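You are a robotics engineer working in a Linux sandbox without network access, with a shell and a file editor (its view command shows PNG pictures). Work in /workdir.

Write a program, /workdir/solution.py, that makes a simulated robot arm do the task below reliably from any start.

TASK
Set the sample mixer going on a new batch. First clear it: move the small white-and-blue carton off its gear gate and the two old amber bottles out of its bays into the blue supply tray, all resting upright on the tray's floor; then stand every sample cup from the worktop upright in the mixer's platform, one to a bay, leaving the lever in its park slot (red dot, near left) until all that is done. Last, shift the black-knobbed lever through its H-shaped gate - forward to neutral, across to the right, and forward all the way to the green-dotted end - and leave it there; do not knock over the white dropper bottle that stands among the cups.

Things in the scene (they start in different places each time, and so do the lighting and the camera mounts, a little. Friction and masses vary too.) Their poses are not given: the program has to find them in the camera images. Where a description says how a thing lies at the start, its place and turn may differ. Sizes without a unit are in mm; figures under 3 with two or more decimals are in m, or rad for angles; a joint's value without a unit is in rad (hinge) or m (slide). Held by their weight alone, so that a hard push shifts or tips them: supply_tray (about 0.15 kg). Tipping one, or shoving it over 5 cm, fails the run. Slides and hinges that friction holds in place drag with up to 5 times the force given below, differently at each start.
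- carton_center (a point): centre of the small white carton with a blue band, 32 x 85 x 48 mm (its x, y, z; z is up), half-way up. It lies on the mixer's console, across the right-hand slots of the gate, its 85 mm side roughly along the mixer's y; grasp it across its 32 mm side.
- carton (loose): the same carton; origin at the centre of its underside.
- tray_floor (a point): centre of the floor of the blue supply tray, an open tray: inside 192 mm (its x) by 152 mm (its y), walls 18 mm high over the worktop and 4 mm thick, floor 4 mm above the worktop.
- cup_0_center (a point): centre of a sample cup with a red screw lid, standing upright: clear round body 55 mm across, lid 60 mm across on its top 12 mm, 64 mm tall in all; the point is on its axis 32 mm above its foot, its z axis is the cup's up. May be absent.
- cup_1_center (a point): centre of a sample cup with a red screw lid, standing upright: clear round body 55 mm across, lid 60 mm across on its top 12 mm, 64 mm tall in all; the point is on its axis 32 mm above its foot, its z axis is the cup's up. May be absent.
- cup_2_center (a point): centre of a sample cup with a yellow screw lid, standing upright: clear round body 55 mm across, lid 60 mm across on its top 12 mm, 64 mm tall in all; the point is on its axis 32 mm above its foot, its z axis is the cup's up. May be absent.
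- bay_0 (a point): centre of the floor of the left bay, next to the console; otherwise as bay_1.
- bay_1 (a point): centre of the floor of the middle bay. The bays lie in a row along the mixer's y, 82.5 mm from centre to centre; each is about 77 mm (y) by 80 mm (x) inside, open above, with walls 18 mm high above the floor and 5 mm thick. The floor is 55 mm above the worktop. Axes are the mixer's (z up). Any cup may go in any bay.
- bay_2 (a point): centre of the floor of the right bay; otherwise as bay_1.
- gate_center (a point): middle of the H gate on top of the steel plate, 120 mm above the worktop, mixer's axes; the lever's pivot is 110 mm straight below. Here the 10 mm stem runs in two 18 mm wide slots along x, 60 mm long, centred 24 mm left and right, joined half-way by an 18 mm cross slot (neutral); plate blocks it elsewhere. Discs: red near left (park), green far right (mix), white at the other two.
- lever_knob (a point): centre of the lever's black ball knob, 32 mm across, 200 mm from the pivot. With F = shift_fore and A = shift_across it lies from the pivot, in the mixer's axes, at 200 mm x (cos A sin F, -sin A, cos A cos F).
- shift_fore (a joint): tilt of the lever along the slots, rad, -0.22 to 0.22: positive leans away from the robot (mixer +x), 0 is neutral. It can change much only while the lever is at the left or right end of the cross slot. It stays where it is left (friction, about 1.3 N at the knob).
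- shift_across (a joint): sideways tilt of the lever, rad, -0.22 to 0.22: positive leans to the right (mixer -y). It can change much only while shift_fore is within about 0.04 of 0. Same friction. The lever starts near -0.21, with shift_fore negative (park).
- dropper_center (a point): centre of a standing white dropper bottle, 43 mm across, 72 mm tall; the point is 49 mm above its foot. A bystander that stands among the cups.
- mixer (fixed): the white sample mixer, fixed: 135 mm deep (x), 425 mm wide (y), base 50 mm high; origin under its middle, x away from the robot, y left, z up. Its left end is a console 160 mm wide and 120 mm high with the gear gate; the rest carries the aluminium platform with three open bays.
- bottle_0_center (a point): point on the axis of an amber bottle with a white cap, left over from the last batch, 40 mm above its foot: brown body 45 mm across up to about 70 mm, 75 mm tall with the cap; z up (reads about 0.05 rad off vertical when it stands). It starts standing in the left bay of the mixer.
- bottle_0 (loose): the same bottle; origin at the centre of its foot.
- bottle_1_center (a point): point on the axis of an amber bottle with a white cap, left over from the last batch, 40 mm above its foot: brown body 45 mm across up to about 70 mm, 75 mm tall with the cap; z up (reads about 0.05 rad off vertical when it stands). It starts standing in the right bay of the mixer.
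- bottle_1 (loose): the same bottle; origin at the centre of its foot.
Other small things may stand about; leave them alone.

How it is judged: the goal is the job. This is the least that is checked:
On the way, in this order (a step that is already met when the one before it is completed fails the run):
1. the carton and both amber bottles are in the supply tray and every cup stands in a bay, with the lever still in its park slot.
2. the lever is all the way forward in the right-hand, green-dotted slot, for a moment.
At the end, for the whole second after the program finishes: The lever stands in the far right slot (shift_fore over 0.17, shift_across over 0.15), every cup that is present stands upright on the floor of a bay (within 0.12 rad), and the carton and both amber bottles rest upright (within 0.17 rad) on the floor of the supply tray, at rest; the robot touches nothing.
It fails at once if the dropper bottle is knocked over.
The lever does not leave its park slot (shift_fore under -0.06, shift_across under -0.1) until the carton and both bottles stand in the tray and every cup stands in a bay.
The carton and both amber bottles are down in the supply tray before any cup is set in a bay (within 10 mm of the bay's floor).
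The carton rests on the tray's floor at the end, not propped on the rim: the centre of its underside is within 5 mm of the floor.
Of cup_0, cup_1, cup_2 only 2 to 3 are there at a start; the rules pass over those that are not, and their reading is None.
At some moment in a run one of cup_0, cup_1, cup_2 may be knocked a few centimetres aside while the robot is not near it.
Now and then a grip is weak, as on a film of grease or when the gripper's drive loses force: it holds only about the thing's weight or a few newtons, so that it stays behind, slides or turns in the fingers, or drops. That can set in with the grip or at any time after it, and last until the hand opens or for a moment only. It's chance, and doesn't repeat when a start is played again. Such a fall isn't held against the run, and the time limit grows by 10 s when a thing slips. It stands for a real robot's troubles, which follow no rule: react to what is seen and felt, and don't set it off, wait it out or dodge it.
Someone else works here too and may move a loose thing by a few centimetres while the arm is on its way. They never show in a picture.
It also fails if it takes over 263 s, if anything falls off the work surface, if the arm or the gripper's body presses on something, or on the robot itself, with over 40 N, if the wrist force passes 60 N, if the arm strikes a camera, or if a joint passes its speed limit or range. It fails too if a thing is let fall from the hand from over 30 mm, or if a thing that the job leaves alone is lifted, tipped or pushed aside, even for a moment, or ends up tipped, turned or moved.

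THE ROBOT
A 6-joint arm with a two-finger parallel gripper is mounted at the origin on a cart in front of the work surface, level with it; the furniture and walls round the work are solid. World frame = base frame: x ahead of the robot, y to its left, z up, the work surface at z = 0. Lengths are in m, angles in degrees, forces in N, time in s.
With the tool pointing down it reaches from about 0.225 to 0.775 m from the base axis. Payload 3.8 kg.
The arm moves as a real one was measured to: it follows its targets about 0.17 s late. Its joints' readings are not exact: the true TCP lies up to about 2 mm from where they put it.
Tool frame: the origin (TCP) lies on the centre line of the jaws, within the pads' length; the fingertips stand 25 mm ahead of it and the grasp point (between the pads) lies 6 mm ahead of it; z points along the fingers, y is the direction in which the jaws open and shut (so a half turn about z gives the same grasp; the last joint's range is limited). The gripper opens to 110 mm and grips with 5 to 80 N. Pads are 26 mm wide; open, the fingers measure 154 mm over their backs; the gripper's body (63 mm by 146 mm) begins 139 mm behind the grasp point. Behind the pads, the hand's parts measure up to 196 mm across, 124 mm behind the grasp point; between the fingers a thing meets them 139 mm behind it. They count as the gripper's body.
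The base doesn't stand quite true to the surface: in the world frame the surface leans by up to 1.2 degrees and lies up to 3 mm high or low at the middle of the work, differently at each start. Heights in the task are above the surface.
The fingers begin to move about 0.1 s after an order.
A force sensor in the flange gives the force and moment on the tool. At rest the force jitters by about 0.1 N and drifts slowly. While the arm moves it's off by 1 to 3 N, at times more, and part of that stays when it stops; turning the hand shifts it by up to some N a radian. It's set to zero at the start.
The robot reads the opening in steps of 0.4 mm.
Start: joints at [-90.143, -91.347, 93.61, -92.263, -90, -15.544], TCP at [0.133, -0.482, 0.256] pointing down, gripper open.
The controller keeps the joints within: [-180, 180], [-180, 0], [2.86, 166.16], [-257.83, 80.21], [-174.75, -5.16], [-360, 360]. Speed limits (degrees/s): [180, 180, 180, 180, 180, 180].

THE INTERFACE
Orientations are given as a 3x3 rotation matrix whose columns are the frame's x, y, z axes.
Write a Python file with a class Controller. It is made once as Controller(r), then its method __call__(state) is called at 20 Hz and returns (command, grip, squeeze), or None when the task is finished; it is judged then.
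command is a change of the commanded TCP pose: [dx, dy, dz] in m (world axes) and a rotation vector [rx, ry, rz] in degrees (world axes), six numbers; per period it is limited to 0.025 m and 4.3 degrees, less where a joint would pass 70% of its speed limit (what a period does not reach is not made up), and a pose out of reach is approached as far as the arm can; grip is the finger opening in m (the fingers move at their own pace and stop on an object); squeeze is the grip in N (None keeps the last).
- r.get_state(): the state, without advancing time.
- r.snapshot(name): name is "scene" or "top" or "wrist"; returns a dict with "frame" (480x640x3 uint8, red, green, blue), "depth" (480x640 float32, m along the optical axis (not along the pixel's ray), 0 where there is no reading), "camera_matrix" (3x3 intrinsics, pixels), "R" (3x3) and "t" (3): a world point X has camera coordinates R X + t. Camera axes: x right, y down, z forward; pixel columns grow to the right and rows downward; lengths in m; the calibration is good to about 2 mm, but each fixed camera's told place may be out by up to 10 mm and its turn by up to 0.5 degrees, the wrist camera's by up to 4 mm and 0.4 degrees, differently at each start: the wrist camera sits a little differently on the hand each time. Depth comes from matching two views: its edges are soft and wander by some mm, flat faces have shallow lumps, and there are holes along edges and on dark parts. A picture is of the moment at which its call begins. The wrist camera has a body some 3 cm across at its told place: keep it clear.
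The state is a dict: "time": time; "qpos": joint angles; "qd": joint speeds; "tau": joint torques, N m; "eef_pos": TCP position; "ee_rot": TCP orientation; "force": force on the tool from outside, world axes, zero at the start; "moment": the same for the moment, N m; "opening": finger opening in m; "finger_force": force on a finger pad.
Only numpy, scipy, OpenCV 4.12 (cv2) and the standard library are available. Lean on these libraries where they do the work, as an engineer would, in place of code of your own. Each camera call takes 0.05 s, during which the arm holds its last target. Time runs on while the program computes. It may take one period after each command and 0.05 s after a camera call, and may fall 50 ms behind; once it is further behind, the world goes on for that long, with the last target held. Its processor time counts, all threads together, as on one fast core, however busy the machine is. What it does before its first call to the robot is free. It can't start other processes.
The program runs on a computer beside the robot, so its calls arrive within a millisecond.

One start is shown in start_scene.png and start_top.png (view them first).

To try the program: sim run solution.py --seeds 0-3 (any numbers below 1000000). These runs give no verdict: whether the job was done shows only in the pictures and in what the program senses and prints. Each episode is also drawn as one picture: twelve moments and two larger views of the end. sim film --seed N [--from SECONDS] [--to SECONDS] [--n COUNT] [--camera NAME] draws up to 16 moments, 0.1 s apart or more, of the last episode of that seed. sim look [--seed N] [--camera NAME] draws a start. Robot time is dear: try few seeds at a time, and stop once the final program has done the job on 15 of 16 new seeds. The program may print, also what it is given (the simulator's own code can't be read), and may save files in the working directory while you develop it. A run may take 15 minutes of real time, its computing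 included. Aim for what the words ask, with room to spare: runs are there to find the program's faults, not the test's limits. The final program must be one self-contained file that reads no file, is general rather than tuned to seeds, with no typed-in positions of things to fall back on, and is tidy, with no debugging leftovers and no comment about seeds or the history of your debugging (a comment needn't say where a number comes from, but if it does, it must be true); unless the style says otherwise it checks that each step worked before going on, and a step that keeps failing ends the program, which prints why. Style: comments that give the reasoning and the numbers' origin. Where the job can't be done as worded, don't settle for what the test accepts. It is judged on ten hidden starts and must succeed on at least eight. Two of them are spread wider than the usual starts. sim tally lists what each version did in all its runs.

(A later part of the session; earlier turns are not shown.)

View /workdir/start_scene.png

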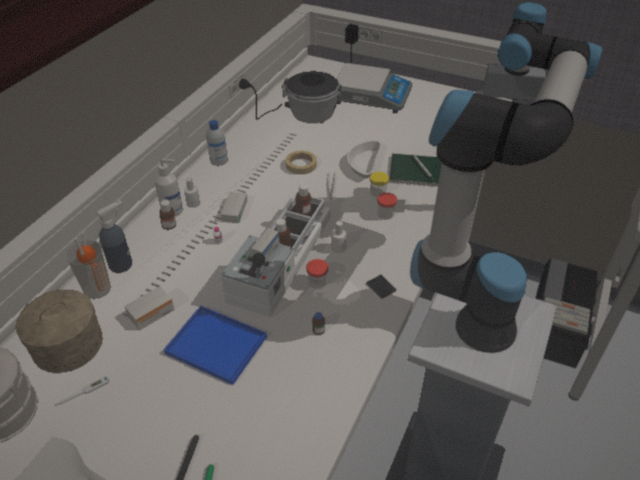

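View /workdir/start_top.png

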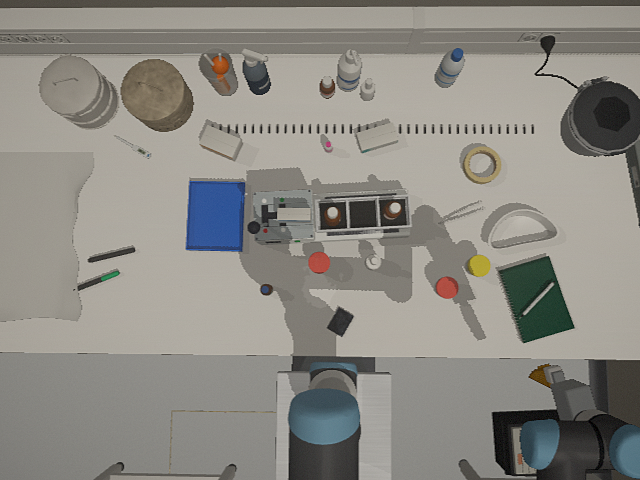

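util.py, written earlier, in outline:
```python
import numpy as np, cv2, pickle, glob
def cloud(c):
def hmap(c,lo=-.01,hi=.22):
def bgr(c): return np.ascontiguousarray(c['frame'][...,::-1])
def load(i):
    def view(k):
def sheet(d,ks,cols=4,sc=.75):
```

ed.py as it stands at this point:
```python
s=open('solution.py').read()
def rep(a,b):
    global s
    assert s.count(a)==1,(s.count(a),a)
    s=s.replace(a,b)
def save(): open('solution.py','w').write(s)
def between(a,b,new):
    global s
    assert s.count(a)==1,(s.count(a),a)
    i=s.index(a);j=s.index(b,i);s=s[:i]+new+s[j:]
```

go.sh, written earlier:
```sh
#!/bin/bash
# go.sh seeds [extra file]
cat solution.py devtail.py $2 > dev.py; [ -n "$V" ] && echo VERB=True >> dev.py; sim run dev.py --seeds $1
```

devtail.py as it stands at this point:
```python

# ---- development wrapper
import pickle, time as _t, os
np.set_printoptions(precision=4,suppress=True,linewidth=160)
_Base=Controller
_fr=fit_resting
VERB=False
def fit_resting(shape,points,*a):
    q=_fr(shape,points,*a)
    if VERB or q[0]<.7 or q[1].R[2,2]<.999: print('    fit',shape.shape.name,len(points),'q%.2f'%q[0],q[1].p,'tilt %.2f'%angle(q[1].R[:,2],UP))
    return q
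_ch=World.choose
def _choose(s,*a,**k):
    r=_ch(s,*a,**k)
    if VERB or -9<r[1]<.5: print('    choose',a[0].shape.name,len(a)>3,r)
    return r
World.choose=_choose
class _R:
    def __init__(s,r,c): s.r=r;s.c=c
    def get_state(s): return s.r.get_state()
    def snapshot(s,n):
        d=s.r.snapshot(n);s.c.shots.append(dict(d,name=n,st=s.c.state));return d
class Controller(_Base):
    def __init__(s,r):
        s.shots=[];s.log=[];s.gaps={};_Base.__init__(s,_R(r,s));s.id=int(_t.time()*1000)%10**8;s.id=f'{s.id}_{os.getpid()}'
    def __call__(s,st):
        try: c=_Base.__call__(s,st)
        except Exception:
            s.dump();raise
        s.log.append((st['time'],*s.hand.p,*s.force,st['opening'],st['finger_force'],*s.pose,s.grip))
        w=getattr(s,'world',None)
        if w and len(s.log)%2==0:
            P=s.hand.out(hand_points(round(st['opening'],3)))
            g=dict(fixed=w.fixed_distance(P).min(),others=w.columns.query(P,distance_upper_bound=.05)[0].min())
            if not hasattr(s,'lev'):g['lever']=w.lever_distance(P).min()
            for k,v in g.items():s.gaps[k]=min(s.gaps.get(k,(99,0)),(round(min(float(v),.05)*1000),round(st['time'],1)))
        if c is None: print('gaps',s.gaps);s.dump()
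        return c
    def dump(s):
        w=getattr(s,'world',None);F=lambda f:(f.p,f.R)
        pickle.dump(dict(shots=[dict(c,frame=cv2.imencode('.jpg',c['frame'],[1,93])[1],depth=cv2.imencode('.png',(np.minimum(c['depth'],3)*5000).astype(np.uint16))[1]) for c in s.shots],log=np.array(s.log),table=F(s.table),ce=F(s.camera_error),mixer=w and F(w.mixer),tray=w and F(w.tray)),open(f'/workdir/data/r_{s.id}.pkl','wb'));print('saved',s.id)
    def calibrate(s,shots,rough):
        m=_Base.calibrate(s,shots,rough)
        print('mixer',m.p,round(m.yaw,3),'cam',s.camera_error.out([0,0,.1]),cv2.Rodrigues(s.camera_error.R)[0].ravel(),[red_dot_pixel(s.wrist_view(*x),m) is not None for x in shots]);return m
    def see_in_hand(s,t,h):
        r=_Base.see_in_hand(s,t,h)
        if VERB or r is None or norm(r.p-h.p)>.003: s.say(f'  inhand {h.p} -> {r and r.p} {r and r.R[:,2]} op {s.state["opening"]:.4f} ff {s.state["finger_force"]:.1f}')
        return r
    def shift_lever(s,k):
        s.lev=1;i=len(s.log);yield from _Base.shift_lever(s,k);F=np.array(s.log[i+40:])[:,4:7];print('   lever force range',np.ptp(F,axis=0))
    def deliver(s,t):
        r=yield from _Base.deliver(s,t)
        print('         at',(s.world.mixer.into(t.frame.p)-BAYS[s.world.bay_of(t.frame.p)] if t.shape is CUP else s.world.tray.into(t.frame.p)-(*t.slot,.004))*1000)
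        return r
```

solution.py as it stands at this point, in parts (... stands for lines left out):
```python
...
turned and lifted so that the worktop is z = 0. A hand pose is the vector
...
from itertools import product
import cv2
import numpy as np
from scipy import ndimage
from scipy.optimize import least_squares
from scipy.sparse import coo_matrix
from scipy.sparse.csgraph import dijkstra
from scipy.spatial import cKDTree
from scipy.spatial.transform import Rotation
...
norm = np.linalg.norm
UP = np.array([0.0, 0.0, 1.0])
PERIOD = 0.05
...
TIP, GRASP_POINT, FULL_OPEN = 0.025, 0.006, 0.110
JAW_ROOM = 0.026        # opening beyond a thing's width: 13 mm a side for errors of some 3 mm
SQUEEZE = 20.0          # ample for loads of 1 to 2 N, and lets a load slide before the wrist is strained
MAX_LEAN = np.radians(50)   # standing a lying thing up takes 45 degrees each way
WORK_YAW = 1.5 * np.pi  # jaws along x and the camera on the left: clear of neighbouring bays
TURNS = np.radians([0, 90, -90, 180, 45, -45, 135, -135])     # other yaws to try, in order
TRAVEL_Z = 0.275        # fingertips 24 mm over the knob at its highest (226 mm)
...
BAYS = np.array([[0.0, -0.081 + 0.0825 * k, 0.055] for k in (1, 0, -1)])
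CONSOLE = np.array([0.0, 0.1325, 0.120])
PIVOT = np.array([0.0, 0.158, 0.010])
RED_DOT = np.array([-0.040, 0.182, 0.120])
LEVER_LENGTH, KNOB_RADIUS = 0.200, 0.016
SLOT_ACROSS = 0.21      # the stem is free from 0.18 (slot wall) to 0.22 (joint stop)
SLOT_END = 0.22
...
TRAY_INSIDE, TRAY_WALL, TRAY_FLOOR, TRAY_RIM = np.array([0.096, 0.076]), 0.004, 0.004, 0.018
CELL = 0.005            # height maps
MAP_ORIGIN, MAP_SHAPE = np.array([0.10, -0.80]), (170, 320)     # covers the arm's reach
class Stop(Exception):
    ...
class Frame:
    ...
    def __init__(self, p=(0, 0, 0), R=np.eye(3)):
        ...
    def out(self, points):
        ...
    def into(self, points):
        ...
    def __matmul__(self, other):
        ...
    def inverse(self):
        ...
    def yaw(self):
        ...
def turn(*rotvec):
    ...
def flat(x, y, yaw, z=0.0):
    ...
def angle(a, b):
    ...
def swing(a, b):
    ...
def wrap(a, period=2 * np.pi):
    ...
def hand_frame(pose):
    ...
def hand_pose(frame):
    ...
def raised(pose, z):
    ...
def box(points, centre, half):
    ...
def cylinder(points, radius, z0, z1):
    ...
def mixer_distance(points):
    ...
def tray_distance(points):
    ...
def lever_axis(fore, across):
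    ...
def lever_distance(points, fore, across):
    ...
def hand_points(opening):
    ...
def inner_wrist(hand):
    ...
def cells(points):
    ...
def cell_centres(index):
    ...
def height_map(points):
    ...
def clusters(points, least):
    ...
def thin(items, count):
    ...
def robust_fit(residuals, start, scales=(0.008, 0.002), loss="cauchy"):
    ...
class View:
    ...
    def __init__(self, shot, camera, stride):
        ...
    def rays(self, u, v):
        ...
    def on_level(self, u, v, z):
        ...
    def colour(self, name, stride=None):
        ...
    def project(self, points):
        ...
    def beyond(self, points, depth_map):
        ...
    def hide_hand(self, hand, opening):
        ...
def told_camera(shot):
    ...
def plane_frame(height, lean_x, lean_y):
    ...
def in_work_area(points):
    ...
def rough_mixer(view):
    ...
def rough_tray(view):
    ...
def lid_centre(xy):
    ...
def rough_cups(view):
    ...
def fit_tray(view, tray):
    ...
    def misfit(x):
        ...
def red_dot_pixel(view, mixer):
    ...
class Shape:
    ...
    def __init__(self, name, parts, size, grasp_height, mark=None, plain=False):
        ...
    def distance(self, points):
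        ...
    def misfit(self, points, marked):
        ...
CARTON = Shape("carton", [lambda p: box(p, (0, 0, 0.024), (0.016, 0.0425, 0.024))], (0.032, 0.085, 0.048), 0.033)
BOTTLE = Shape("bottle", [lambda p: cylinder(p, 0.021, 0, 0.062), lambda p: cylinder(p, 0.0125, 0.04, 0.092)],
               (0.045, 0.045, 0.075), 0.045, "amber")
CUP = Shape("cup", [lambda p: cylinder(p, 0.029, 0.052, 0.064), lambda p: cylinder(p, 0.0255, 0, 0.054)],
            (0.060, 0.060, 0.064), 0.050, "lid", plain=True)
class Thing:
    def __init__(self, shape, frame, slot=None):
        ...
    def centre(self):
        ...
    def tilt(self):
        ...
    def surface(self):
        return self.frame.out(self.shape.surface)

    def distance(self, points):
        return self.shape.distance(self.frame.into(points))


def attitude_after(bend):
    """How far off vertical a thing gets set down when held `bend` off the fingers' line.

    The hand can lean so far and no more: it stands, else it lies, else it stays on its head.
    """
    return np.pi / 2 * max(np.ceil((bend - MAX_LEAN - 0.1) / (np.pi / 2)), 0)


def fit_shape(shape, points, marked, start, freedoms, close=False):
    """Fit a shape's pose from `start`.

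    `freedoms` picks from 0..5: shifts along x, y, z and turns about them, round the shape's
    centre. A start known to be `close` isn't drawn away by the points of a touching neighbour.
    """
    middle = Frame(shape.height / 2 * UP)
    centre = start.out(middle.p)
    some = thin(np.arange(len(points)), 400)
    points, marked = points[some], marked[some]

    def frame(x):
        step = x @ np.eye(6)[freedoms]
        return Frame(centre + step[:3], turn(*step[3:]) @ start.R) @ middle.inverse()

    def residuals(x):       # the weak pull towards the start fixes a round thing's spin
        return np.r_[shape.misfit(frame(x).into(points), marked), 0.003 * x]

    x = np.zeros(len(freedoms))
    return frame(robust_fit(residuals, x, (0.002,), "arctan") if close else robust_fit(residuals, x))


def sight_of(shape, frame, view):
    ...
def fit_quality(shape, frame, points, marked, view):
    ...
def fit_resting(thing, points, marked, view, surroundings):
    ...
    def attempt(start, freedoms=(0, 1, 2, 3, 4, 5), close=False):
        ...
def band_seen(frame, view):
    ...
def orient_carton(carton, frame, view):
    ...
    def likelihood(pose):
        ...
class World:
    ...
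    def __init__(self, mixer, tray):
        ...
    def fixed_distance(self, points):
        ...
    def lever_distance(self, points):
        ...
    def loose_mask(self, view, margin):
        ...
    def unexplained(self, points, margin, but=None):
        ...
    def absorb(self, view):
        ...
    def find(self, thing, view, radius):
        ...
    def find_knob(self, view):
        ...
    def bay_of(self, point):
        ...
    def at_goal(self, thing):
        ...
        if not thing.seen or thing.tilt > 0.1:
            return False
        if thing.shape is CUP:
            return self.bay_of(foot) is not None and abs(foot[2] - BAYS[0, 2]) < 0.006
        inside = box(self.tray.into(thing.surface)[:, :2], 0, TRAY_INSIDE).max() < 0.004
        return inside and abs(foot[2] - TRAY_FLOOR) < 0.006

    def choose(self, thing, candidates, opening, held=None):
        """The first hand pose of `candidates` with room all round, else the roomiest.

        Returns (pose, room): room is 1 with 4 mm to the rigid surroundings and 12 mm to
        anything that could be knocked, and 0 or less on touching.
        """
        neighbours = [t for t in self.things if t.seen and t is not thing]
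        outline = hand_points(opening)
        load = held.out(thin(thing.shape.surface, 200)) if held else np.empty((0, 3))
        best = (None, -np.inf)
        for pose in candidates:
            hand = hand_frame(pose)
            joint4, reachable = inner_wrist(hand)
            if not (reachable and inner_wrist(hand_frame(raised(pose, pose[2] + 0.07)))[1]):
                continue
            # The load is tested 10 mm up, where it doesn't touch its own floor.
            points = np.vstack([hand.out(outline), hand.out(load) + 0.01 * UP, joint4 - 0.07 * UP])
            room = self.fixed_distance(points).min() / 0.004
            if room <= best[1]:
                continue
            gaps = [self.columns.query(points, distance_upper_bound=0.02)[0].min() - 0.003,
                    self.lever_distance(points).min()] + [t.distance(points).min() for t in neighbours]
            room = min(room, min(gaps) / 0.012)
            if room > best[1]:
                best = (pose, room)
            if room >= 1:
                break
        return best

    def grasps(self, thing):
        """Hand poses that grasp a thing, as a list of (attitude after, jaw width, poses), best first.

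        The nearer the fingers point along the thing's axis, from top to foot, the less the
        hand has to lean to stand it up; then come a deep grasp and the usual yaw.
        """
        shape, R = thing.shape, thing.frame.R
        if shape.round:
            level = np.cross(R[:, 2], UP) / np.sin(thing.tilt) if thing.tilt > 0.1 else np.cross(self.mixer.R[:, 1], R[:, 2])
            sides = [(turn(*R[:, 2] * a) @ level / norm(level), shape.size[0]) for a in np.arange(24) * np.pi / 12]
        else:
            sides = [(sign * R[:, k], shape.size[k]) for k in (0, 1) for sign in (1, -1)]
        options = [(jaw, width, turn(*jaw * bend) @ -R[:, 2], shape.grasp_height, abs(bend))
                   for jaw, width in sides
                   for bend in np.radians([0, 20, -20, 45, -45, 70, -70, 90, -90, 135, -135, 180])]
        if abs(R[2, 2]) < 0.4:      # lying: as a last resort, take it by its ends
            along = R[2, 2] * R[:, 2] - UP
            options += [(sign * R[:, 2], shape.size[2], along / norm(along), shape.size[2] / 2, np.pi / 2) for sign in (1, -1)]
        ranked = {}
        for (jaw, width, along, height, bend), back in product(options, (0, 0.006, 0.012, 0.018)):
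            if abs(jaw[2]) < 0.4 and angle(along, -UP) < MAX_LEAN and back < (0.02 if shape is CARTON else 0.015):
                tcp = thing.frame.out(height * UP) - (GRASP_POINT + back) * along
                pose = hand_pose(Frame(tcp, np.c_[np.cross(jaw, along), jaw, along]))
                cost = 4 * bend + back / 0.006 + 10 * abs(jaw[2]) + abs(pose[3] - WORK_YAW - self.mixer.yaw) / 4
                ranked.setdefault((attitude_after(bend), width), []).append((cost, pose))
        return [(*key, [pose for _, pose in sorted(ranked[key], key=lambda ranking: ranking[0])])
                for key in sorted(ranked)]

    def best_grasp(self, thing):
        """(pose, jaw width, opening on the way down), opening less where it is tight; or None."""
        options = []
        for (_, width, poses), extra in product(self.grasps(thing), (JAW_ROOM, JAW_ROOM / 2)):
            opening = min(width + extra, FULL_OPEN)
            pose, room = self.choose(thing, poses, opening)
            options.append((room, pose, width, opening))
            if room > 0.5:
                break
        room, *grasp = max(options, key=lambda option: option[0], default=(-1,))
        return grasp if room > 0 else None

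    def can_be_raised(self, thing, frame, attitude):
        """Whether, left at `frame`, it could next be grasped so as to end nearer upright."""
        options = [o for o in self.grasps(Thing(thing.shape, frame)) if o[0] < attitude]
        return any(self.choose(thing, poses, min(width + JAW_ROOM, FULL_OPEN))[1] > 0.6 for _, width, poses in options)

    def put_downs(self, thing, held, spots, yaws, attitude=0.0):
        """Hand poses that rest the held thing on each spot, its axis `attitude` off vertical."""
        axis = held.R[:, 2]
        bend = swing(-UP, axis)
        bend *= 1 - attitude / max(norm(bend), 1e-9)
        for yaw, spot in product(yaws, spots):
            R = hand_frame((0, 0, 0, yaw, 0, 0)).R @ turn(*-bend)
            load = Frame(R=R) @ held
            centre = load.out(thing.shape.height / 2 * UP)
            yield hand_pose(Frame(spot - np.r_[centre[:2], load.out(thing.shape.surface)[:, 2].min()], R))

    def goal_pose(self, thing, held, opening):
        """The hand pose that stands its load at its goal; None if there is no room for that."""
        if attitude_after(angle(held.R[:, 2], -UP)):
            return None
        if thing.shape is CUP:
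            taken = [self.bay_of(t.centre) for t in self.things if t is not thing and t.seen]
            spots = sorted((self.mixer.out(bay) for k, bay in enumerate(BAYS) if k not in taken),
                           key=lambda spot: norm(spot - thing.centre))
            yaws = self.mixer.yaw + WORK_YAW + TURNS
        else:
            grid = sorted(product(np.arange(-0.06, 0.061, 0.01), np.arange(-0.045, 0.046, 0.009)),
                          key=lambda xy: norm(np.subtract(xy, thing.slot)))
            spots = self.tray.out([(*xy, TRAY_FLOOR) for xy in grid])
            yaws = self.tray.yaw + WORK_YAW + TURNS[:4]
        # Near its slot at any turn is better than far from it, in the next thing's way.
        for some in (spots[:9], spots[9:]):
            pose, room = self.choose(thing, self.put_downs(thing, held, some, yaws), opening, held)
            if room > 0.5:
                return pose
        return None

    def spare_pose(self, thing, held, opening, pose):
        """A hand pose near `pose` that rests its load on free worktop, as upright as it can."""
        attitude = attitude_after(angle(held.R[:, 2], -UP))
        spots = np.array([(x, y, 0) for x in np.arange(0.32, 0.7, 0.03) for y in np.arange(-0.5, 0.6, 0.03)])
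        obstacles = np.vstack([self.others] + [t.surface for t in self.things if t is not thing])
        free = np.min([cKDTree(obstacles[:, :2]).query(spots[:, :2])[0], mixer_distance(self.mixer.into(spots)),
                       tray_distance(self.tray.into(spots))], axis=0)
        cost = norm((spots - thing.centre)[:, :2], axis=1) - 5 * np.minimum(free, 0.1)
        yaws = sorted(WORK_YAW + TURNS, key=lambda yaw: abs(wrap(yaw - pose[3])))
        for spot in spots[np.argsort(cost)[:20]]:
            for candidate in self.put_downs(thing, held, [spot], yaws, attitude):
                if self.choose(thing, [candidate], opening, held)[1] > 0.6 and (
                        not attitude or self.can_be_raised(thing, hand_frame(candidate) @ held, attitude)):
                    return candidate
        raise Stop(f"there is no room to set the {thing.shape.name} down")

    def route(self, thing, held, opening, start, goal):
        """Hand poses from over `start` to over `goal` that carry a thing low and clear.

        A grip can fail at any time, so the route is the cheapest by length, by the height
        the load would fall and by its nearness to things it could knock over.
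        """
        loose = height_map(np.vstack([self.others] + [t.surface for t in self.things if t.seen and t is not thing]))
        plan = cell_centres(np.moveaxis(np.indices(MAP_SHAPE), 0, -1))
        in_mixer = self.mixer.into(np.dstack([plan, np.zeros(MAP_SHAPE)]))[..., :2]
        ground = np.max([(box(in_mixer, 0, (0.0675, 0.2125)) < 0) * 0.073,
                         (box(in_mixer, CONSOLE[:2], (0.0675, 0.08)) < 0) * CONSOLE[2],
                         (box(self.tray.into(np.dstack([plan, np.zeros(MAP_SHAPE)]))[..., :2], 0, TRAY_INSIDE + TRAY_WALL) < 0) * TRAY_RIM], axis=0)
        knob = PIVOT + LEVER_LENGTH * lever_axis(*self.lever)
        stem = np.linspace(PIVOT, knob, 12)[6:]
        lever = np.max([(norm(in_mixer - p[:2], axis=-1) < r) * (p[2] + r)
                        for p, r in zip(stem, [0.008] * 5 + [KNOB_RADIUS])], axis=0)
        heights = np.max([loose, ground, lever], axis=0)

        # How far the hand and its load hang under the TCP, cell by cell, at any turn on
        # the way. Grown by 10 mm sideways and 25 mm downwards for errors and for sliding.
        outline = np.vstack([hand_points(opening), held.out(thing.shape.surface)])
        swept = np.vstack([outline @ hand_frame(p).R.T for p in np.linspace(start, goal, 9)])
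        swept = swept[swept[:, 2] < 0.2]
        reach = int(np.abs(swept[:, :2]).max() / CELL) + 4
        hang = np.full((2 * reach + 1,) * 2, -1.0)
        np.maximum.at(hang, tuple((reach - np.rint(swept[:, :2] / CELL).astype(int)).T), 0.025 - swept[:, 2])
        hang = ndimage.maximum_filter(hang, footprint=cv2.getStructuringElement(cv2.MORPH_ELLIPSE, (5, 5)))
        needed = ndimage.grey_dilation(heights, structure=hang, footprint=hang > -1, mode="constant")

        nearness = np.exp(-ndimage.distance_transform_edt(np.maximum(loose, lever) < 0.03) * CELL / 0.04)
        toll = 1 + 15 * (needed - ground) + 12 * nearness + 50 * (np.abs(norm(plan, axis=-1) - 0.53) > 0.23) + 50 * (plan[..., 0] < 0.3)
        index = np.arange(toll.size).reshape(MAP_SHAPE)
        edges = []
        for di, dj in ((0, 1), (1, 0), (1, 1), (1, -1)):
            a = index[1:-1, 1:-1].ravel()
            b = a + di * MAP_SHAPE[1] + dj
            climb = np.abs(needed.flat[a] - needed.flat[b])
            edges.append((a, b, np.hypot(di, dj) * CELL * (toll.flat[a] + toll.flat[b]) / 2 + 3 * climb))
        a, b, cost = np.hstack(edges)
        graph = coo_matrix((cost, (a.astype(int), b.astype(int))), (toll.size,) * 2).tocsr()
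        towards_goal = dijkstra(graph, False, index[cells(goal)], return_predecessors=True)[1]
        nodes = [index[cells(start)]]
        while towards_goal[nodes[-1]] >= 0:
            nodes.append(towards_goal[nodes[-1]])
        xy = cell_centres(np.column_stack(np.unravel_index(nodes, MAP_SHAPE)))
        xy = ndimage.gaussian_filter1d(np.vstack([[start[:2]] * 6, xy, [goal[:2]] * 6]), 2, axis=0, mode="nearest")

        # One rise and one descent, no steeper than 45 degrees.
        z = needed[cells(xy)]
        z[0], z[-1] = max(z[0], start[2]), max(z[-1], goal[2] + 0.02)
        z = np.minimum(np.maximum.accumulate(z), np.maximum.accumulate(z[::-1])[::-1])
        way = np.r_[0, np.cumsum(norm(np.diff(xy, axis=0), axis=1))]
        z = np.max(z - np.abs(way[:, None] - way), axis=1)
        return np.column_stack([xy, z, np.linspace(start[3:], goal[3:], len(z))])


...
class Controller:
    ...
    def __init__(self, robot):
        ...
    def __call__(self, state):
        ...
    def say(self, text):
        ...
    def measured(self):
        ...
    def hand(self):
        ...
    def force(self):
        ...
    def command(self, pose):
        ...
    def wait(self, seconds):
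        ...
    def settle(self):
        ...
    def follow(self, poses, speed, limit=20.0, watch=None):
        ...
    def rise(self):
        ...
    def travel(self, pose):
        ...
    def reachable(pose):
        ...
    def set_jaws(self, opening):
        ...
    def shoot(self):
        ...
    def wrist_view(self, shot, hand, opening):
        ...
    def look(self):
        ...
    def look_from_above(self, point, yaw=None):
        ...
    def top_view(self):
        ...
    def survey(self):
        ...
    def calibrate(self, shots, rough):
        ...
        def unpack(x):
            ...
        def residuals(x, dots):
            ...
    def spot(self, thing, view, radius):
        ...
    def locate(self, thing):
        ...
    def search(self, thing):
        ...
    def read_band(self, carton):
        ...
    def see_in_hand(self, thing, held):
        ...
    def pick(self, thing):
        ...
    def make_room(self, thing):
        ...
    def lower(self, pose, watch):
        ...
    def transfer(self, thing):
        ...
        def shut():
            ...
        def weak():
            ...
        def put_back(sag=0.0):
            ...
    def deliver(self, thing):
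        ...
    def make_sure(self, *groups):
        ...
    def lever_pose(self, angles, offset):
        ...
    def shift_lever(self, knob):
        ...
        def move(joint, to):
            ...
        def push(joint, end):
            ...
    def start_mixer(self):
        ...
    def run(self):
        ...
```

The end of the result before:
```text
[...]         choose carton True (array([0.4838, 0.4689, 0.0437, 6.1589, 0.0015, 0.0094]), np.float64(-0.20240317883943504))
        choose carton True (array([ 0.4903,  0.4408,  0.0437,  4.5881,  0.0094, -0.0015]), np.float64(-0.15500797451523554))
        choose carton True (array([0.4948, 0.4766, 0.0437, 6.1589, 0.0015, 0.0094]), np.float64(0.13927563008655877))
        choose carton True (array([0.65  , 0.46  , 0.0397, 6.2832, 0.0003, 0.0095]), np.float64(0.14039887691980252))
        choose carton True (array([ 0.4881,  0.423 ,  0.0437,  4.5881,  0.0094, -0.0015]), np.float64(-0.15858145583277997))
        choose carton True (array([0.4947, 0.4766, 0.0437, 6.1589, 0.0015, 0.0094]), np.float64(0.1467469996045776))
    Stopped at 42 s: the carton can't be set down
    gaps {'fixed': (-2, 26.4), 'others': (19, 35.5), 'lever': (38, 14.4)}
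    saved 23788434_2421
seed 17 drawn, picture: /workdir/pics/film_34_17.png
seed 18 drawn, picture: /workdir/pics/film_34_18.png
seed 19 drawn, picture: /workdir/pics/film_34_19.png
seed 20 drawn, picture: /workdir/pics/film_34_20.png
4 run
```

```bash
cd /workdir; python3 -c "
from util import *
import solution as S
d,C,W,view=load('23788434');ks=between(d,13,45);sheet(d,ks,4,.75)
for k in ks:
  t=S.fit_tray(view(k),W.tray);print(k,t and (t.p,t.yaw))
d,C,W,view=load('23788477');L=d['log'];F=np.linalg.norm(L[10:,4:7]-L[:-10,4:7],axis=1);print(L[10:][F>15][:,[0,1,2,3,4,5,6,7,8]])
"
```

View /workdir/m.png

```text
7 None
8 (array([0.4331, 0.4415, 0.    ]), np.float64(-0.16435614918259928))
9 (array([0.4329, 0.4414, 0.    ]), np.float64(-0.16577123861319906))
10 (array([0.4332, 0.4413, 0.    ]), np.float64(-0.1655512876901269))
11 (array([0.4332, 0.4411, 0.    ]), np.float64(-0.1645988133077959))
12 (array([0.4353, 0.4395, 0.    ]), np.float64(-0.154600378580786))
13 (array([0.4402, 0.4381, 0.    ]), np.float64(-0.12463657250214183))
14 None
15 None
16 None
17 None
18 None
19 None
[[15.5     0.643   0.3231  0.1139  2.4474 -2.8693 21.199   0.0296 20.4418]
 [15.55    0.6424  0.3279  0.1113  1.7206 -0.3886 34.2278  0.0296 20.5202]
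 [15.6     0.6418  0.3299  0.1106  0.9566  0.6232 25.5566  0.03   20.404 ]
 [16.3917  0.6429  0.323   0.1139 -0.9653 -1.2419 -1.9782  0.03   19.8335]
 [16.4417  0.6429  0.323   0.1144 -0.9185 -1.1949 -2.6668  0.03   19.8332]
 [16.4917  0.6428  0.323   0.1158 -0.7862 -1.4793 -2.8826  0.03   19.8329]]
```

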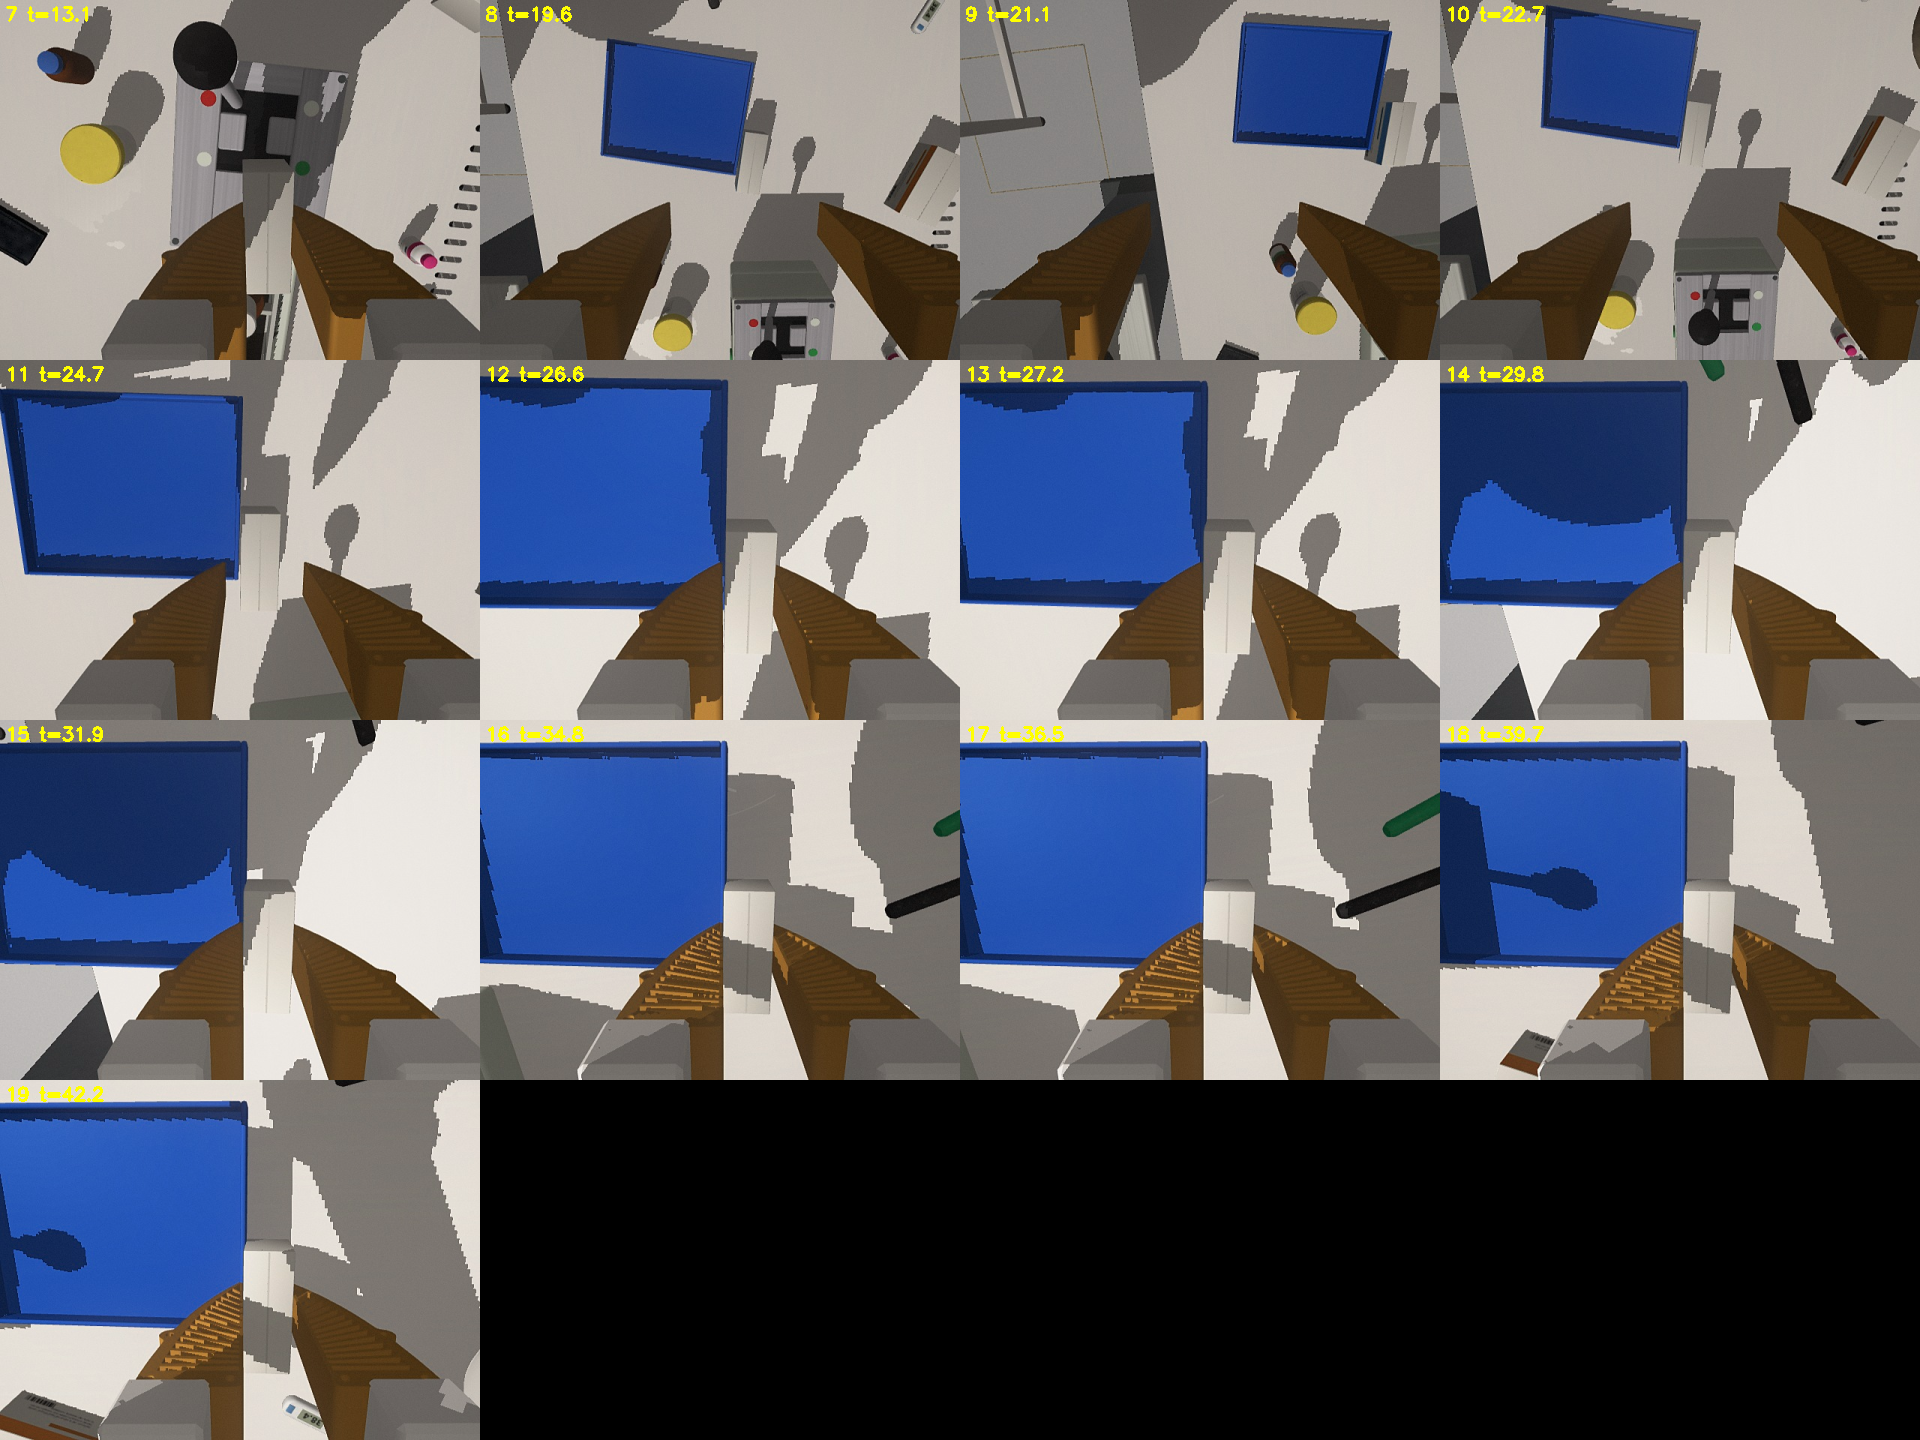

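```bash
cd /workdir; python3 - <<'E'
from ed import *
rep("def choose(self, thing, candidates, opening, held=None):","def choose(self, thing, candidates, opening, held=None, width=None):")
rep(''' and 0 or less on touching.
''',''' and 0 or less on touching. A set-down gives the
        `held` load's Frame; a grasp gives the `width` the jaws will shut to, since they
        mustn't catch a wall along with the thing.
''')
rep('''        outline = hand_points(opening)
        load =''','''        outline = hand_points(opening)
        if width:
            sweep = np.vstack([hand_points(between) for between in np.arange(width, opening, 0.008)])
            outline = np.vstack([outline, sweep[sweep[:, 2] > -0.015]])
        load =''')
rep("self.choose(thing, poses, opening)\n","self.choose(thing, poses, opening, width=width)\n")
between('    def can_be_raised(','    def goal_pose','''    def can_be_raised(self, thing, frame, attitude):
        """Whether, left at `frame`, it could next be grasped so as to end nearer upright."""
        return any(self.choose(thing, poses, min(width + JAW_ROOM, FULL_OPEN), width=width)[1] > 0.6
                   for after, width, poses in self.grasps(Thing(thing.shape, frame)) if after < attitude)

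    def put_downs(self, thing, held, spots, yaws):
        """Hand poses that rest the held thing on each spot, as upright as the hand can."""
        bend = swing(resting_up(thing.shape, held.R)[1], -UP)
        for yaw, spot in product(yaws, spots):
            R = hand_frame((0, 0, 0, yaw, 0, 0)).R @ turn(*bend)
            load = Frame(R=R) @ held
            centre = load.out(thing.shape.height / 2 * UP)
            yield hand_pose(Frame(spot - np.r_[centre[:2], load.out(thing.shape.surface)[:, 2].min()], R))

''')
between('def attitude_after(','def fit_shape','''def resting_up(shape, R):
    """How a thing held at R (in the tool frame) gets set down: (attitude, direction to turn up).

    The hand can lean so far and no more: it stands (0), else it lies (1), else it stays on
    its head (2). The 0.1 rad to spare is for things that settle a little in the grip.
    """
    axis = R[:, 2]
    side = axis * axis[2] - UP
    sides = [side] if shape.round else [sign * R[:, k] for k in (0, 1) for sign in (1, -1)]
    for attitude, up in [(0, axis)] + [(1, side) for side in sides]:
        if norm(up) > 0.1 and angle(up, -UP) < MAX_LEAN + 0.1:
            return attitude, up
    return 2, -axis


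''')
rep('''                pose = hand_pose(Frame(tcp, np.c_[np.cross(jaw, along), jaw, along]))
''','''                hand = Frame(tcp, np.c_[np.cross(jaw, along), jaw, along])
                pose = hand_pose(hand)
''')
rep("(attitude_after(bend), width)","(resting_up(shape, hand.R.T @ R)[0], width)")
rep("if attitude_after(angle(held.R[:, 2], -UP)):","if resting_up(thing.shape, held.R)[0]:")
rep("attitude = attitude_after(angle(held.R[:, 2], -UP))","attitude = resting_up(thing.shape, held.R)[0]")
between('        for spot in spots[np.argsort(cost)[:20]]:','    def route(self','''        roomy = []
        for spot in spots[np.argsort(cost)[:20]]:
            for candidate in self.put_downs(thing, held, [spot], yaws):
                if self.choose(thing, [candidate], opening, held)[1] > 0.6:
                    if not attitude or self.can_be_raised(thing, hand_frame(candidate) @ held, attitude):
                        return candidate
                    roomy.append(candidate)
        if not roomy:
            raise Stop(f"there is no room to set the {thing.shape.name} down")
        return roomy[0]

''')
save()
s=open('devtail.py').read()
s=s.replace("if VERB or -9<r[1]<.5:","if VERB or (-9<r[1]<.5 and not(isinstance(a[1],list) and len(a[1])==1) and a[1] is not None and not getattr(s,'q',0)):")
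s+='''
_sp=World.spare_pose
def _spare(s,*a):
    s.q=1;t=_t.time();r=_sp(s,*a);s.q=0;print('    spare',r,round(_t.time()-t,2));return r
World.spare_pose=_spare
'''
open('devtail.py','w').write(s)
E
rm data/r_*; ./go.sh 18,20,21,22 drop.py 2>&1 | cut -c1-200
```

```text
seed 18: ran (195.52 s, 9.37 s of it while the program computed)
  peaks (forces smoothed over 0.04 s; joint_speed as a share of its limit): {'wrist_N': 11.74, 'joint_speed': 0.49}; upsets: ['cup_0 knocked at 7.5 s', 'supply_tray was moved 35 mm at 15.4 s']
  printed:
    mixer [0.6587 0.0017 0.    ] -0.068 cam [-0.0019  0.0008  0.1001] [-0.0003 -0.0013  0.0113] [True, True, True]
    DROP 15.7417 [0.6539 0.3166 0.1234]
     16.9 s  the carton was dropped
        fit carton 525 q0.90 [0.6331 0.3665 0.0114] tilt 0.18
        fit carton 520 q0.93 [0.629  0.3593 0.0125] tilt 0.19
        fit carton 1374 q0.97 [0.632  0.3601 0.0114] tilt 0.18
     33.9 s  carton in place
             at [ 2.5474 -1.8844  0.7674]
    DROP 44.2583 [0.5028 0.3374 0.0951]
     45.5 s  the bottle was dropped
        fit bottle 692 q0.98 [0.5133 0.3867 0.0276] tilt 1.56
        choose bottle False (array([ 0.5284,  0.4336,  0.0321,  1.1271, -0.8085,  0.0637]), np.float64(-2.169641337996321))
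        choose bottle False (array([ 0.5284,  0.4336,  0.0321,  1.1271, -0.8085,  0.0637]), np.float64(-1.7490745823988207))
        fit bottle 1646 q1.00 [0.5138 0.3887 0.0268] tilt 1.58
        spare [ 0.38    0.4048  0.0383  4.7124 -0.3394  0.0069] 0.03
        fit bottle 612 q1.00 [0.3782 0.3524 0.0243] tilt 1.58
        fit bottle 1476 q1.00 [0.3797 0.3553 0.0212] tilt 1.58
        fit bottle 178 q0.87 [0.5412 0.4452 0.0048] tilt 0.08
     74.9 s  bottle in place
             at [ 1.869  10.1388  0.8018]
    DROP 83.9917 [ 0.6478 -0.0907  0.1499]
     85.2 s  the bottle was dropped
        fit bottle 692 q1.00 [ 0.6341 -0.0469  0.0782] tilt 1.59
        choose bottle False (array([ 0.6534, -0.0969,  0.0857,  5.0799,  0.7496,  0.2886]), np.float64(-0.5268899909020054))
        fit bottle 1718 q1.00 [ 0.6336 -0.0502  0.0764] tilt 1.58
     92.7 s  weak grip on the bottle: putting it back
        fit bottle 818 q0.99 [ 0.6343 -0.0502  0.0781] tilt 1.59
        choose bottle False (array([ 0.6528, -0.1005,  0.0858,  5.0652,  0.7506,  0.2764]), np.float64(-0.44218196116802866))
        choose bottle False (array([ 0.6543, -0.1045,  0.09  ,  5.0652,  0.7506,  0.2764]), np.float64(-0.06716147801202367))
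        choose bottle False (array([ 0.652 , -0.0984,  0.0943,  5.0652,  0.3412,  0.1256]), np.float64(-0.33746708362051775))
        fit bottle 1645 q0.99 [ 0.6352 -0.0478  0.0775] tilt 1.59
    101.7 s  weak grip on the bottle: putting it back
        fit bottle 803 q1.00 [ 0.6347 -0.0489  0.0788] tilt 1.62
        choose bottle False (array([ 0.6532, -0.0995,  0.0847,  1.9221,  0.7824,  0.2867]), np.float64(-0.5315706359038529))
        choose bottle False (array([ 0.6548, -0.1036,  0.0887,  5.0637,  0.7824,  0.2867]), np.float64(0.332133148247463))
        choose bottle False (array([ 0.6526, -0.0977,  0.0932,  5.0637,  0.3727,  0.1366]), np.float64(-0.2967445124305544))
        fit bottle 1614 q0.99 [ 0.6356 -0.0479  0.0781] tilt 1.61
        spare [ 0.47   -0.1995  0.0394  4.7124  0.0104 -0.0001] 0.04
        fit bottle 607 q0.99 [ 0.4771 -0.1561  0.0241] tilt 1.62
        fit bottle 1648 q1.00 [ 0.4763 -0.157   0.0218] tilt 1.62
    133.3 s    inhand [-0.0313  0.0006  0.0499] -> None None op 0.0405 ff 20.0
    136.7 s  bottle in place
             at [2.629  0.7157 0.0563]
    151.7 s  cup in place
             at [ 0.8901 -1.1678 -0.3593]
    165.9 s  cup in place
             at [ 0.2274 -1.2301 -0.4976]
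    172.9 s  lever at fore -0.212, across -0.222
       lever force range [7.1082 6.5139 7.4578]
    189.3 s  lever at fore 0.216, across 0.206
    193.5 s  done
    gaps {'fixed': (-2, 93.9), 'others': (24, 122.6), 'lever': (19, 43.7)}
    saved 24035368_2538
seed 20: ran (162.29 s, 6.14 s of it while the program computed)
  peaks (forces smoothed over 0.04 s; joint_speed as a share of its limit): {'wrist_N': 13.44, 'joint_speed': 0.46}; upsets: ['supply_tray was moved 26 mm at 15.4 s']
  printed:
    mixer [ 0.5778 -0.0101  0.    ] 0.004 cam [-0.0003 -0.0001  0.1004] [ 0.0023 -0.0051  0.016 ] [True, True, True]
    DROP 13.9667 [0.588  0.0895 0.1823]
     16.9 s    inhand [ 0.0005 -0.      0.0391] -> [ 0.0091 -0.      0.0642] [-0.0448  0.     -0.999 ] op 0.0307 ff 18.7
     32.6 s  carton in place
             at [ 2.0478 -2.2597  0.5424]
    DROP 42.7917 [0.3031 0.1087 0.0947]
     44.0 s  the bottle was dropped
     59.5 s  bottle in place
             at [ 1.4325 -0.4239  0.3727]
     67.1 s    inhand [-0.     0.     0.051] -> [-0.0032  0.      0.0511] [ 0.0472 -0.     -0.9989] op 0.0420 ff 20.0
    DROP 68.8417 [ 0.5589 -0.1403  0.1499]
     70.0 s  the bottle was dropped
        fit bottle 638 q0.99 [ 0.4648 -0.1246  0.0238] tilt 1.59
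        fit bottle 1656 q1.00 [ 0.4647 -0.1253  0.024 ] tilt 1.60
        spare [ 0.41   -0.1109  0.0331  4.7124  0.0072  0.    ] 0.14
        fit bottle 652 q0.99 [ 0.4092 -0.1578  0.0239] tilt 1.60
        fit bottle 1769 q1.00 [ 0.41   -0.1549  0.0234] tilt 1.60
    101.8 s    inhand [-0.0319 -0.0001  0.0437] -> None None op 0.0416 ff 20.0
    105.3 s  bottle in place
             at [ 2.481  -2.728   0.1652]
    120.0 s  cup in place
             at [ 0.9109 -0.9032  0.1623]
    132.9 s  cup in place
             at [ 0.3236 -1.7721  0.1514]
    140.4 s  lever at fore -0.178, across -0.218
       lever force range [6.0174 6.3516 6.9052]
    156.1 s  lever at fore 0.221, across 0.212
    160.4 s  done
    gaps {'fixed': (4, 92.7), 'others': (13, 50.5), 'lever': (36, 61.5)}
    saved 24035315_2536
seed 21: ran (149.26 s, 6.56 s of it while the program computed)
  peaks (forces smoothed over 0.04 s; joint_speed as a share of its limit): {'wrist_N': 16.3, 'joint_speed': 0.48}; upsets: ['cup_0 knocked at 39.1 s']
  printed:
    mixer [0.6521 0.0135 0.    ] -0.066 cam [0.0015 0.0009 0.1001] [-0.0038 -0.0003  0.0163] [True, True, True]
    DROP 14.4 [0.7109 0.172  0.1839]
     16.2 s    inhand [0.0011 0.     0.0391] -> [0.0131 0.     0.065 ] [-0.1726 -0.     -0.985 ] op 0.0292 ff 19.9
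     22.3 s  carton in place
             at [5.3664 0.9706 0.5357]
     28.5 s    inhand [0.    0.    0.051] -> [-0.0032  0.      0.0511] [ 0.057  -0.     -0.9984] op 0.0420 ff 20.0
    DROP 31.0833 [0.5145 0.0898 0.097 ]
     32.3 s  the bottle was dropped
        fit bottle 504 q0.99 [0.5057 0.1038 0.0235] tilt 1.58
        fit bottle 1757 q1.00 [0.5053 0.1024 0.0229] tilt 1.58
     50.1 s  bottle in place
             at [ 1.3381 -5.9871  0.5495]
     57.0 s    inhand [-0.     0.     0.051] -> [-0.0033  0.      0.051 ] [ 0.0448 -0.0001 -0.999 ] op 0.0420 ff 19.9
    DROP 59.5 [0.5508 0.0096 0.1374]
     60.7 s  the bottle was dropped
        fit bottle 555 q0.99 [0.4984 0.0234 0.0234] tilt 1.59
        fit bottle 1605 q0.97 [0.4989 0.0219 0.0232] tilt 1.58
        spare [ 0.44    0.0376  0.0324  4.7124  0.3557 -0.0042] 0.11
        fit bottle 703 q0.98 [0.4409 0.0879 0.024 ] tilt 1.59
        fit bottle 1770 q1.00 [0.4407 0.0874 0.0231] tilt 1.59
     89.7 s    inhand [-0.0313  0.0003  0.0441] -> None None op 0.0420 ff 20.0
     93.2 s  bottle in place
             at [ 0.8153 -5.5599  0.1596]
    108.0 s  cup in place
             at [1.7901 0.9735 0.0969]
    121.8 s  cup in place
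             at [1.5036 1.3957 0.2492]
    128.2 s  lever at fore -0.221, across -0.219
       lever force range [5.3367 8.2214 4.4796]
    143.2 s  lever at fore 0.227, across 0.209
    147.4 s  done
    gaps {'fixed': (4, 39.7), 'others': (45, 113.1), 'lever': (15, 31.7)}
    saved 24035618_2537
seed 22: ran (28.74 s, 2.19 s of it while the program computed)
  peaks (forces smoothed over 0.04 s; joint_speed as a share of its limit): {'wrist_N': 4.21, 'joint_speed': 0.37}
  printed:
    mixer [0.62   0.0435 0.    ] 0.025 cam [-0.0006  0.0008  0.0999] [-0.001   0.0016  0.0181] [True, True, True]
    DROP 14.8167 [0.6724 0.2538 0.184 ]
     16.0 s  the carton was dropped
        fit carton 1242 q0.44 [0.7306 0.3318 0.0214] tilt 1.57
        fit carton 1503 q0.46 [0.7398 0.3304 0.0222] tilt 1.55
     18.2 s  searching for the carton
        fit carton 1436 q0.49 [0.7422 0.3284 0.0228] tilt 1.56
    Stopped at 27 s: the carton can't be found
    gaps {'fixed': (14, 12.4), 'others': (1, 22.6), 'lever': (29, 14.7)}
    saved 24035501_2539
seed 18 drawn, picture: /workdir/pics/film_38_18.png
seed 20 drawn, picture: /workdir/pics/film_38_20.png
seed 21 drawn, picture: /workdir/pics/film_38_21.png
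seed 22 drawn, picture: /workdir/pics/film_38_22.png
4 run
```

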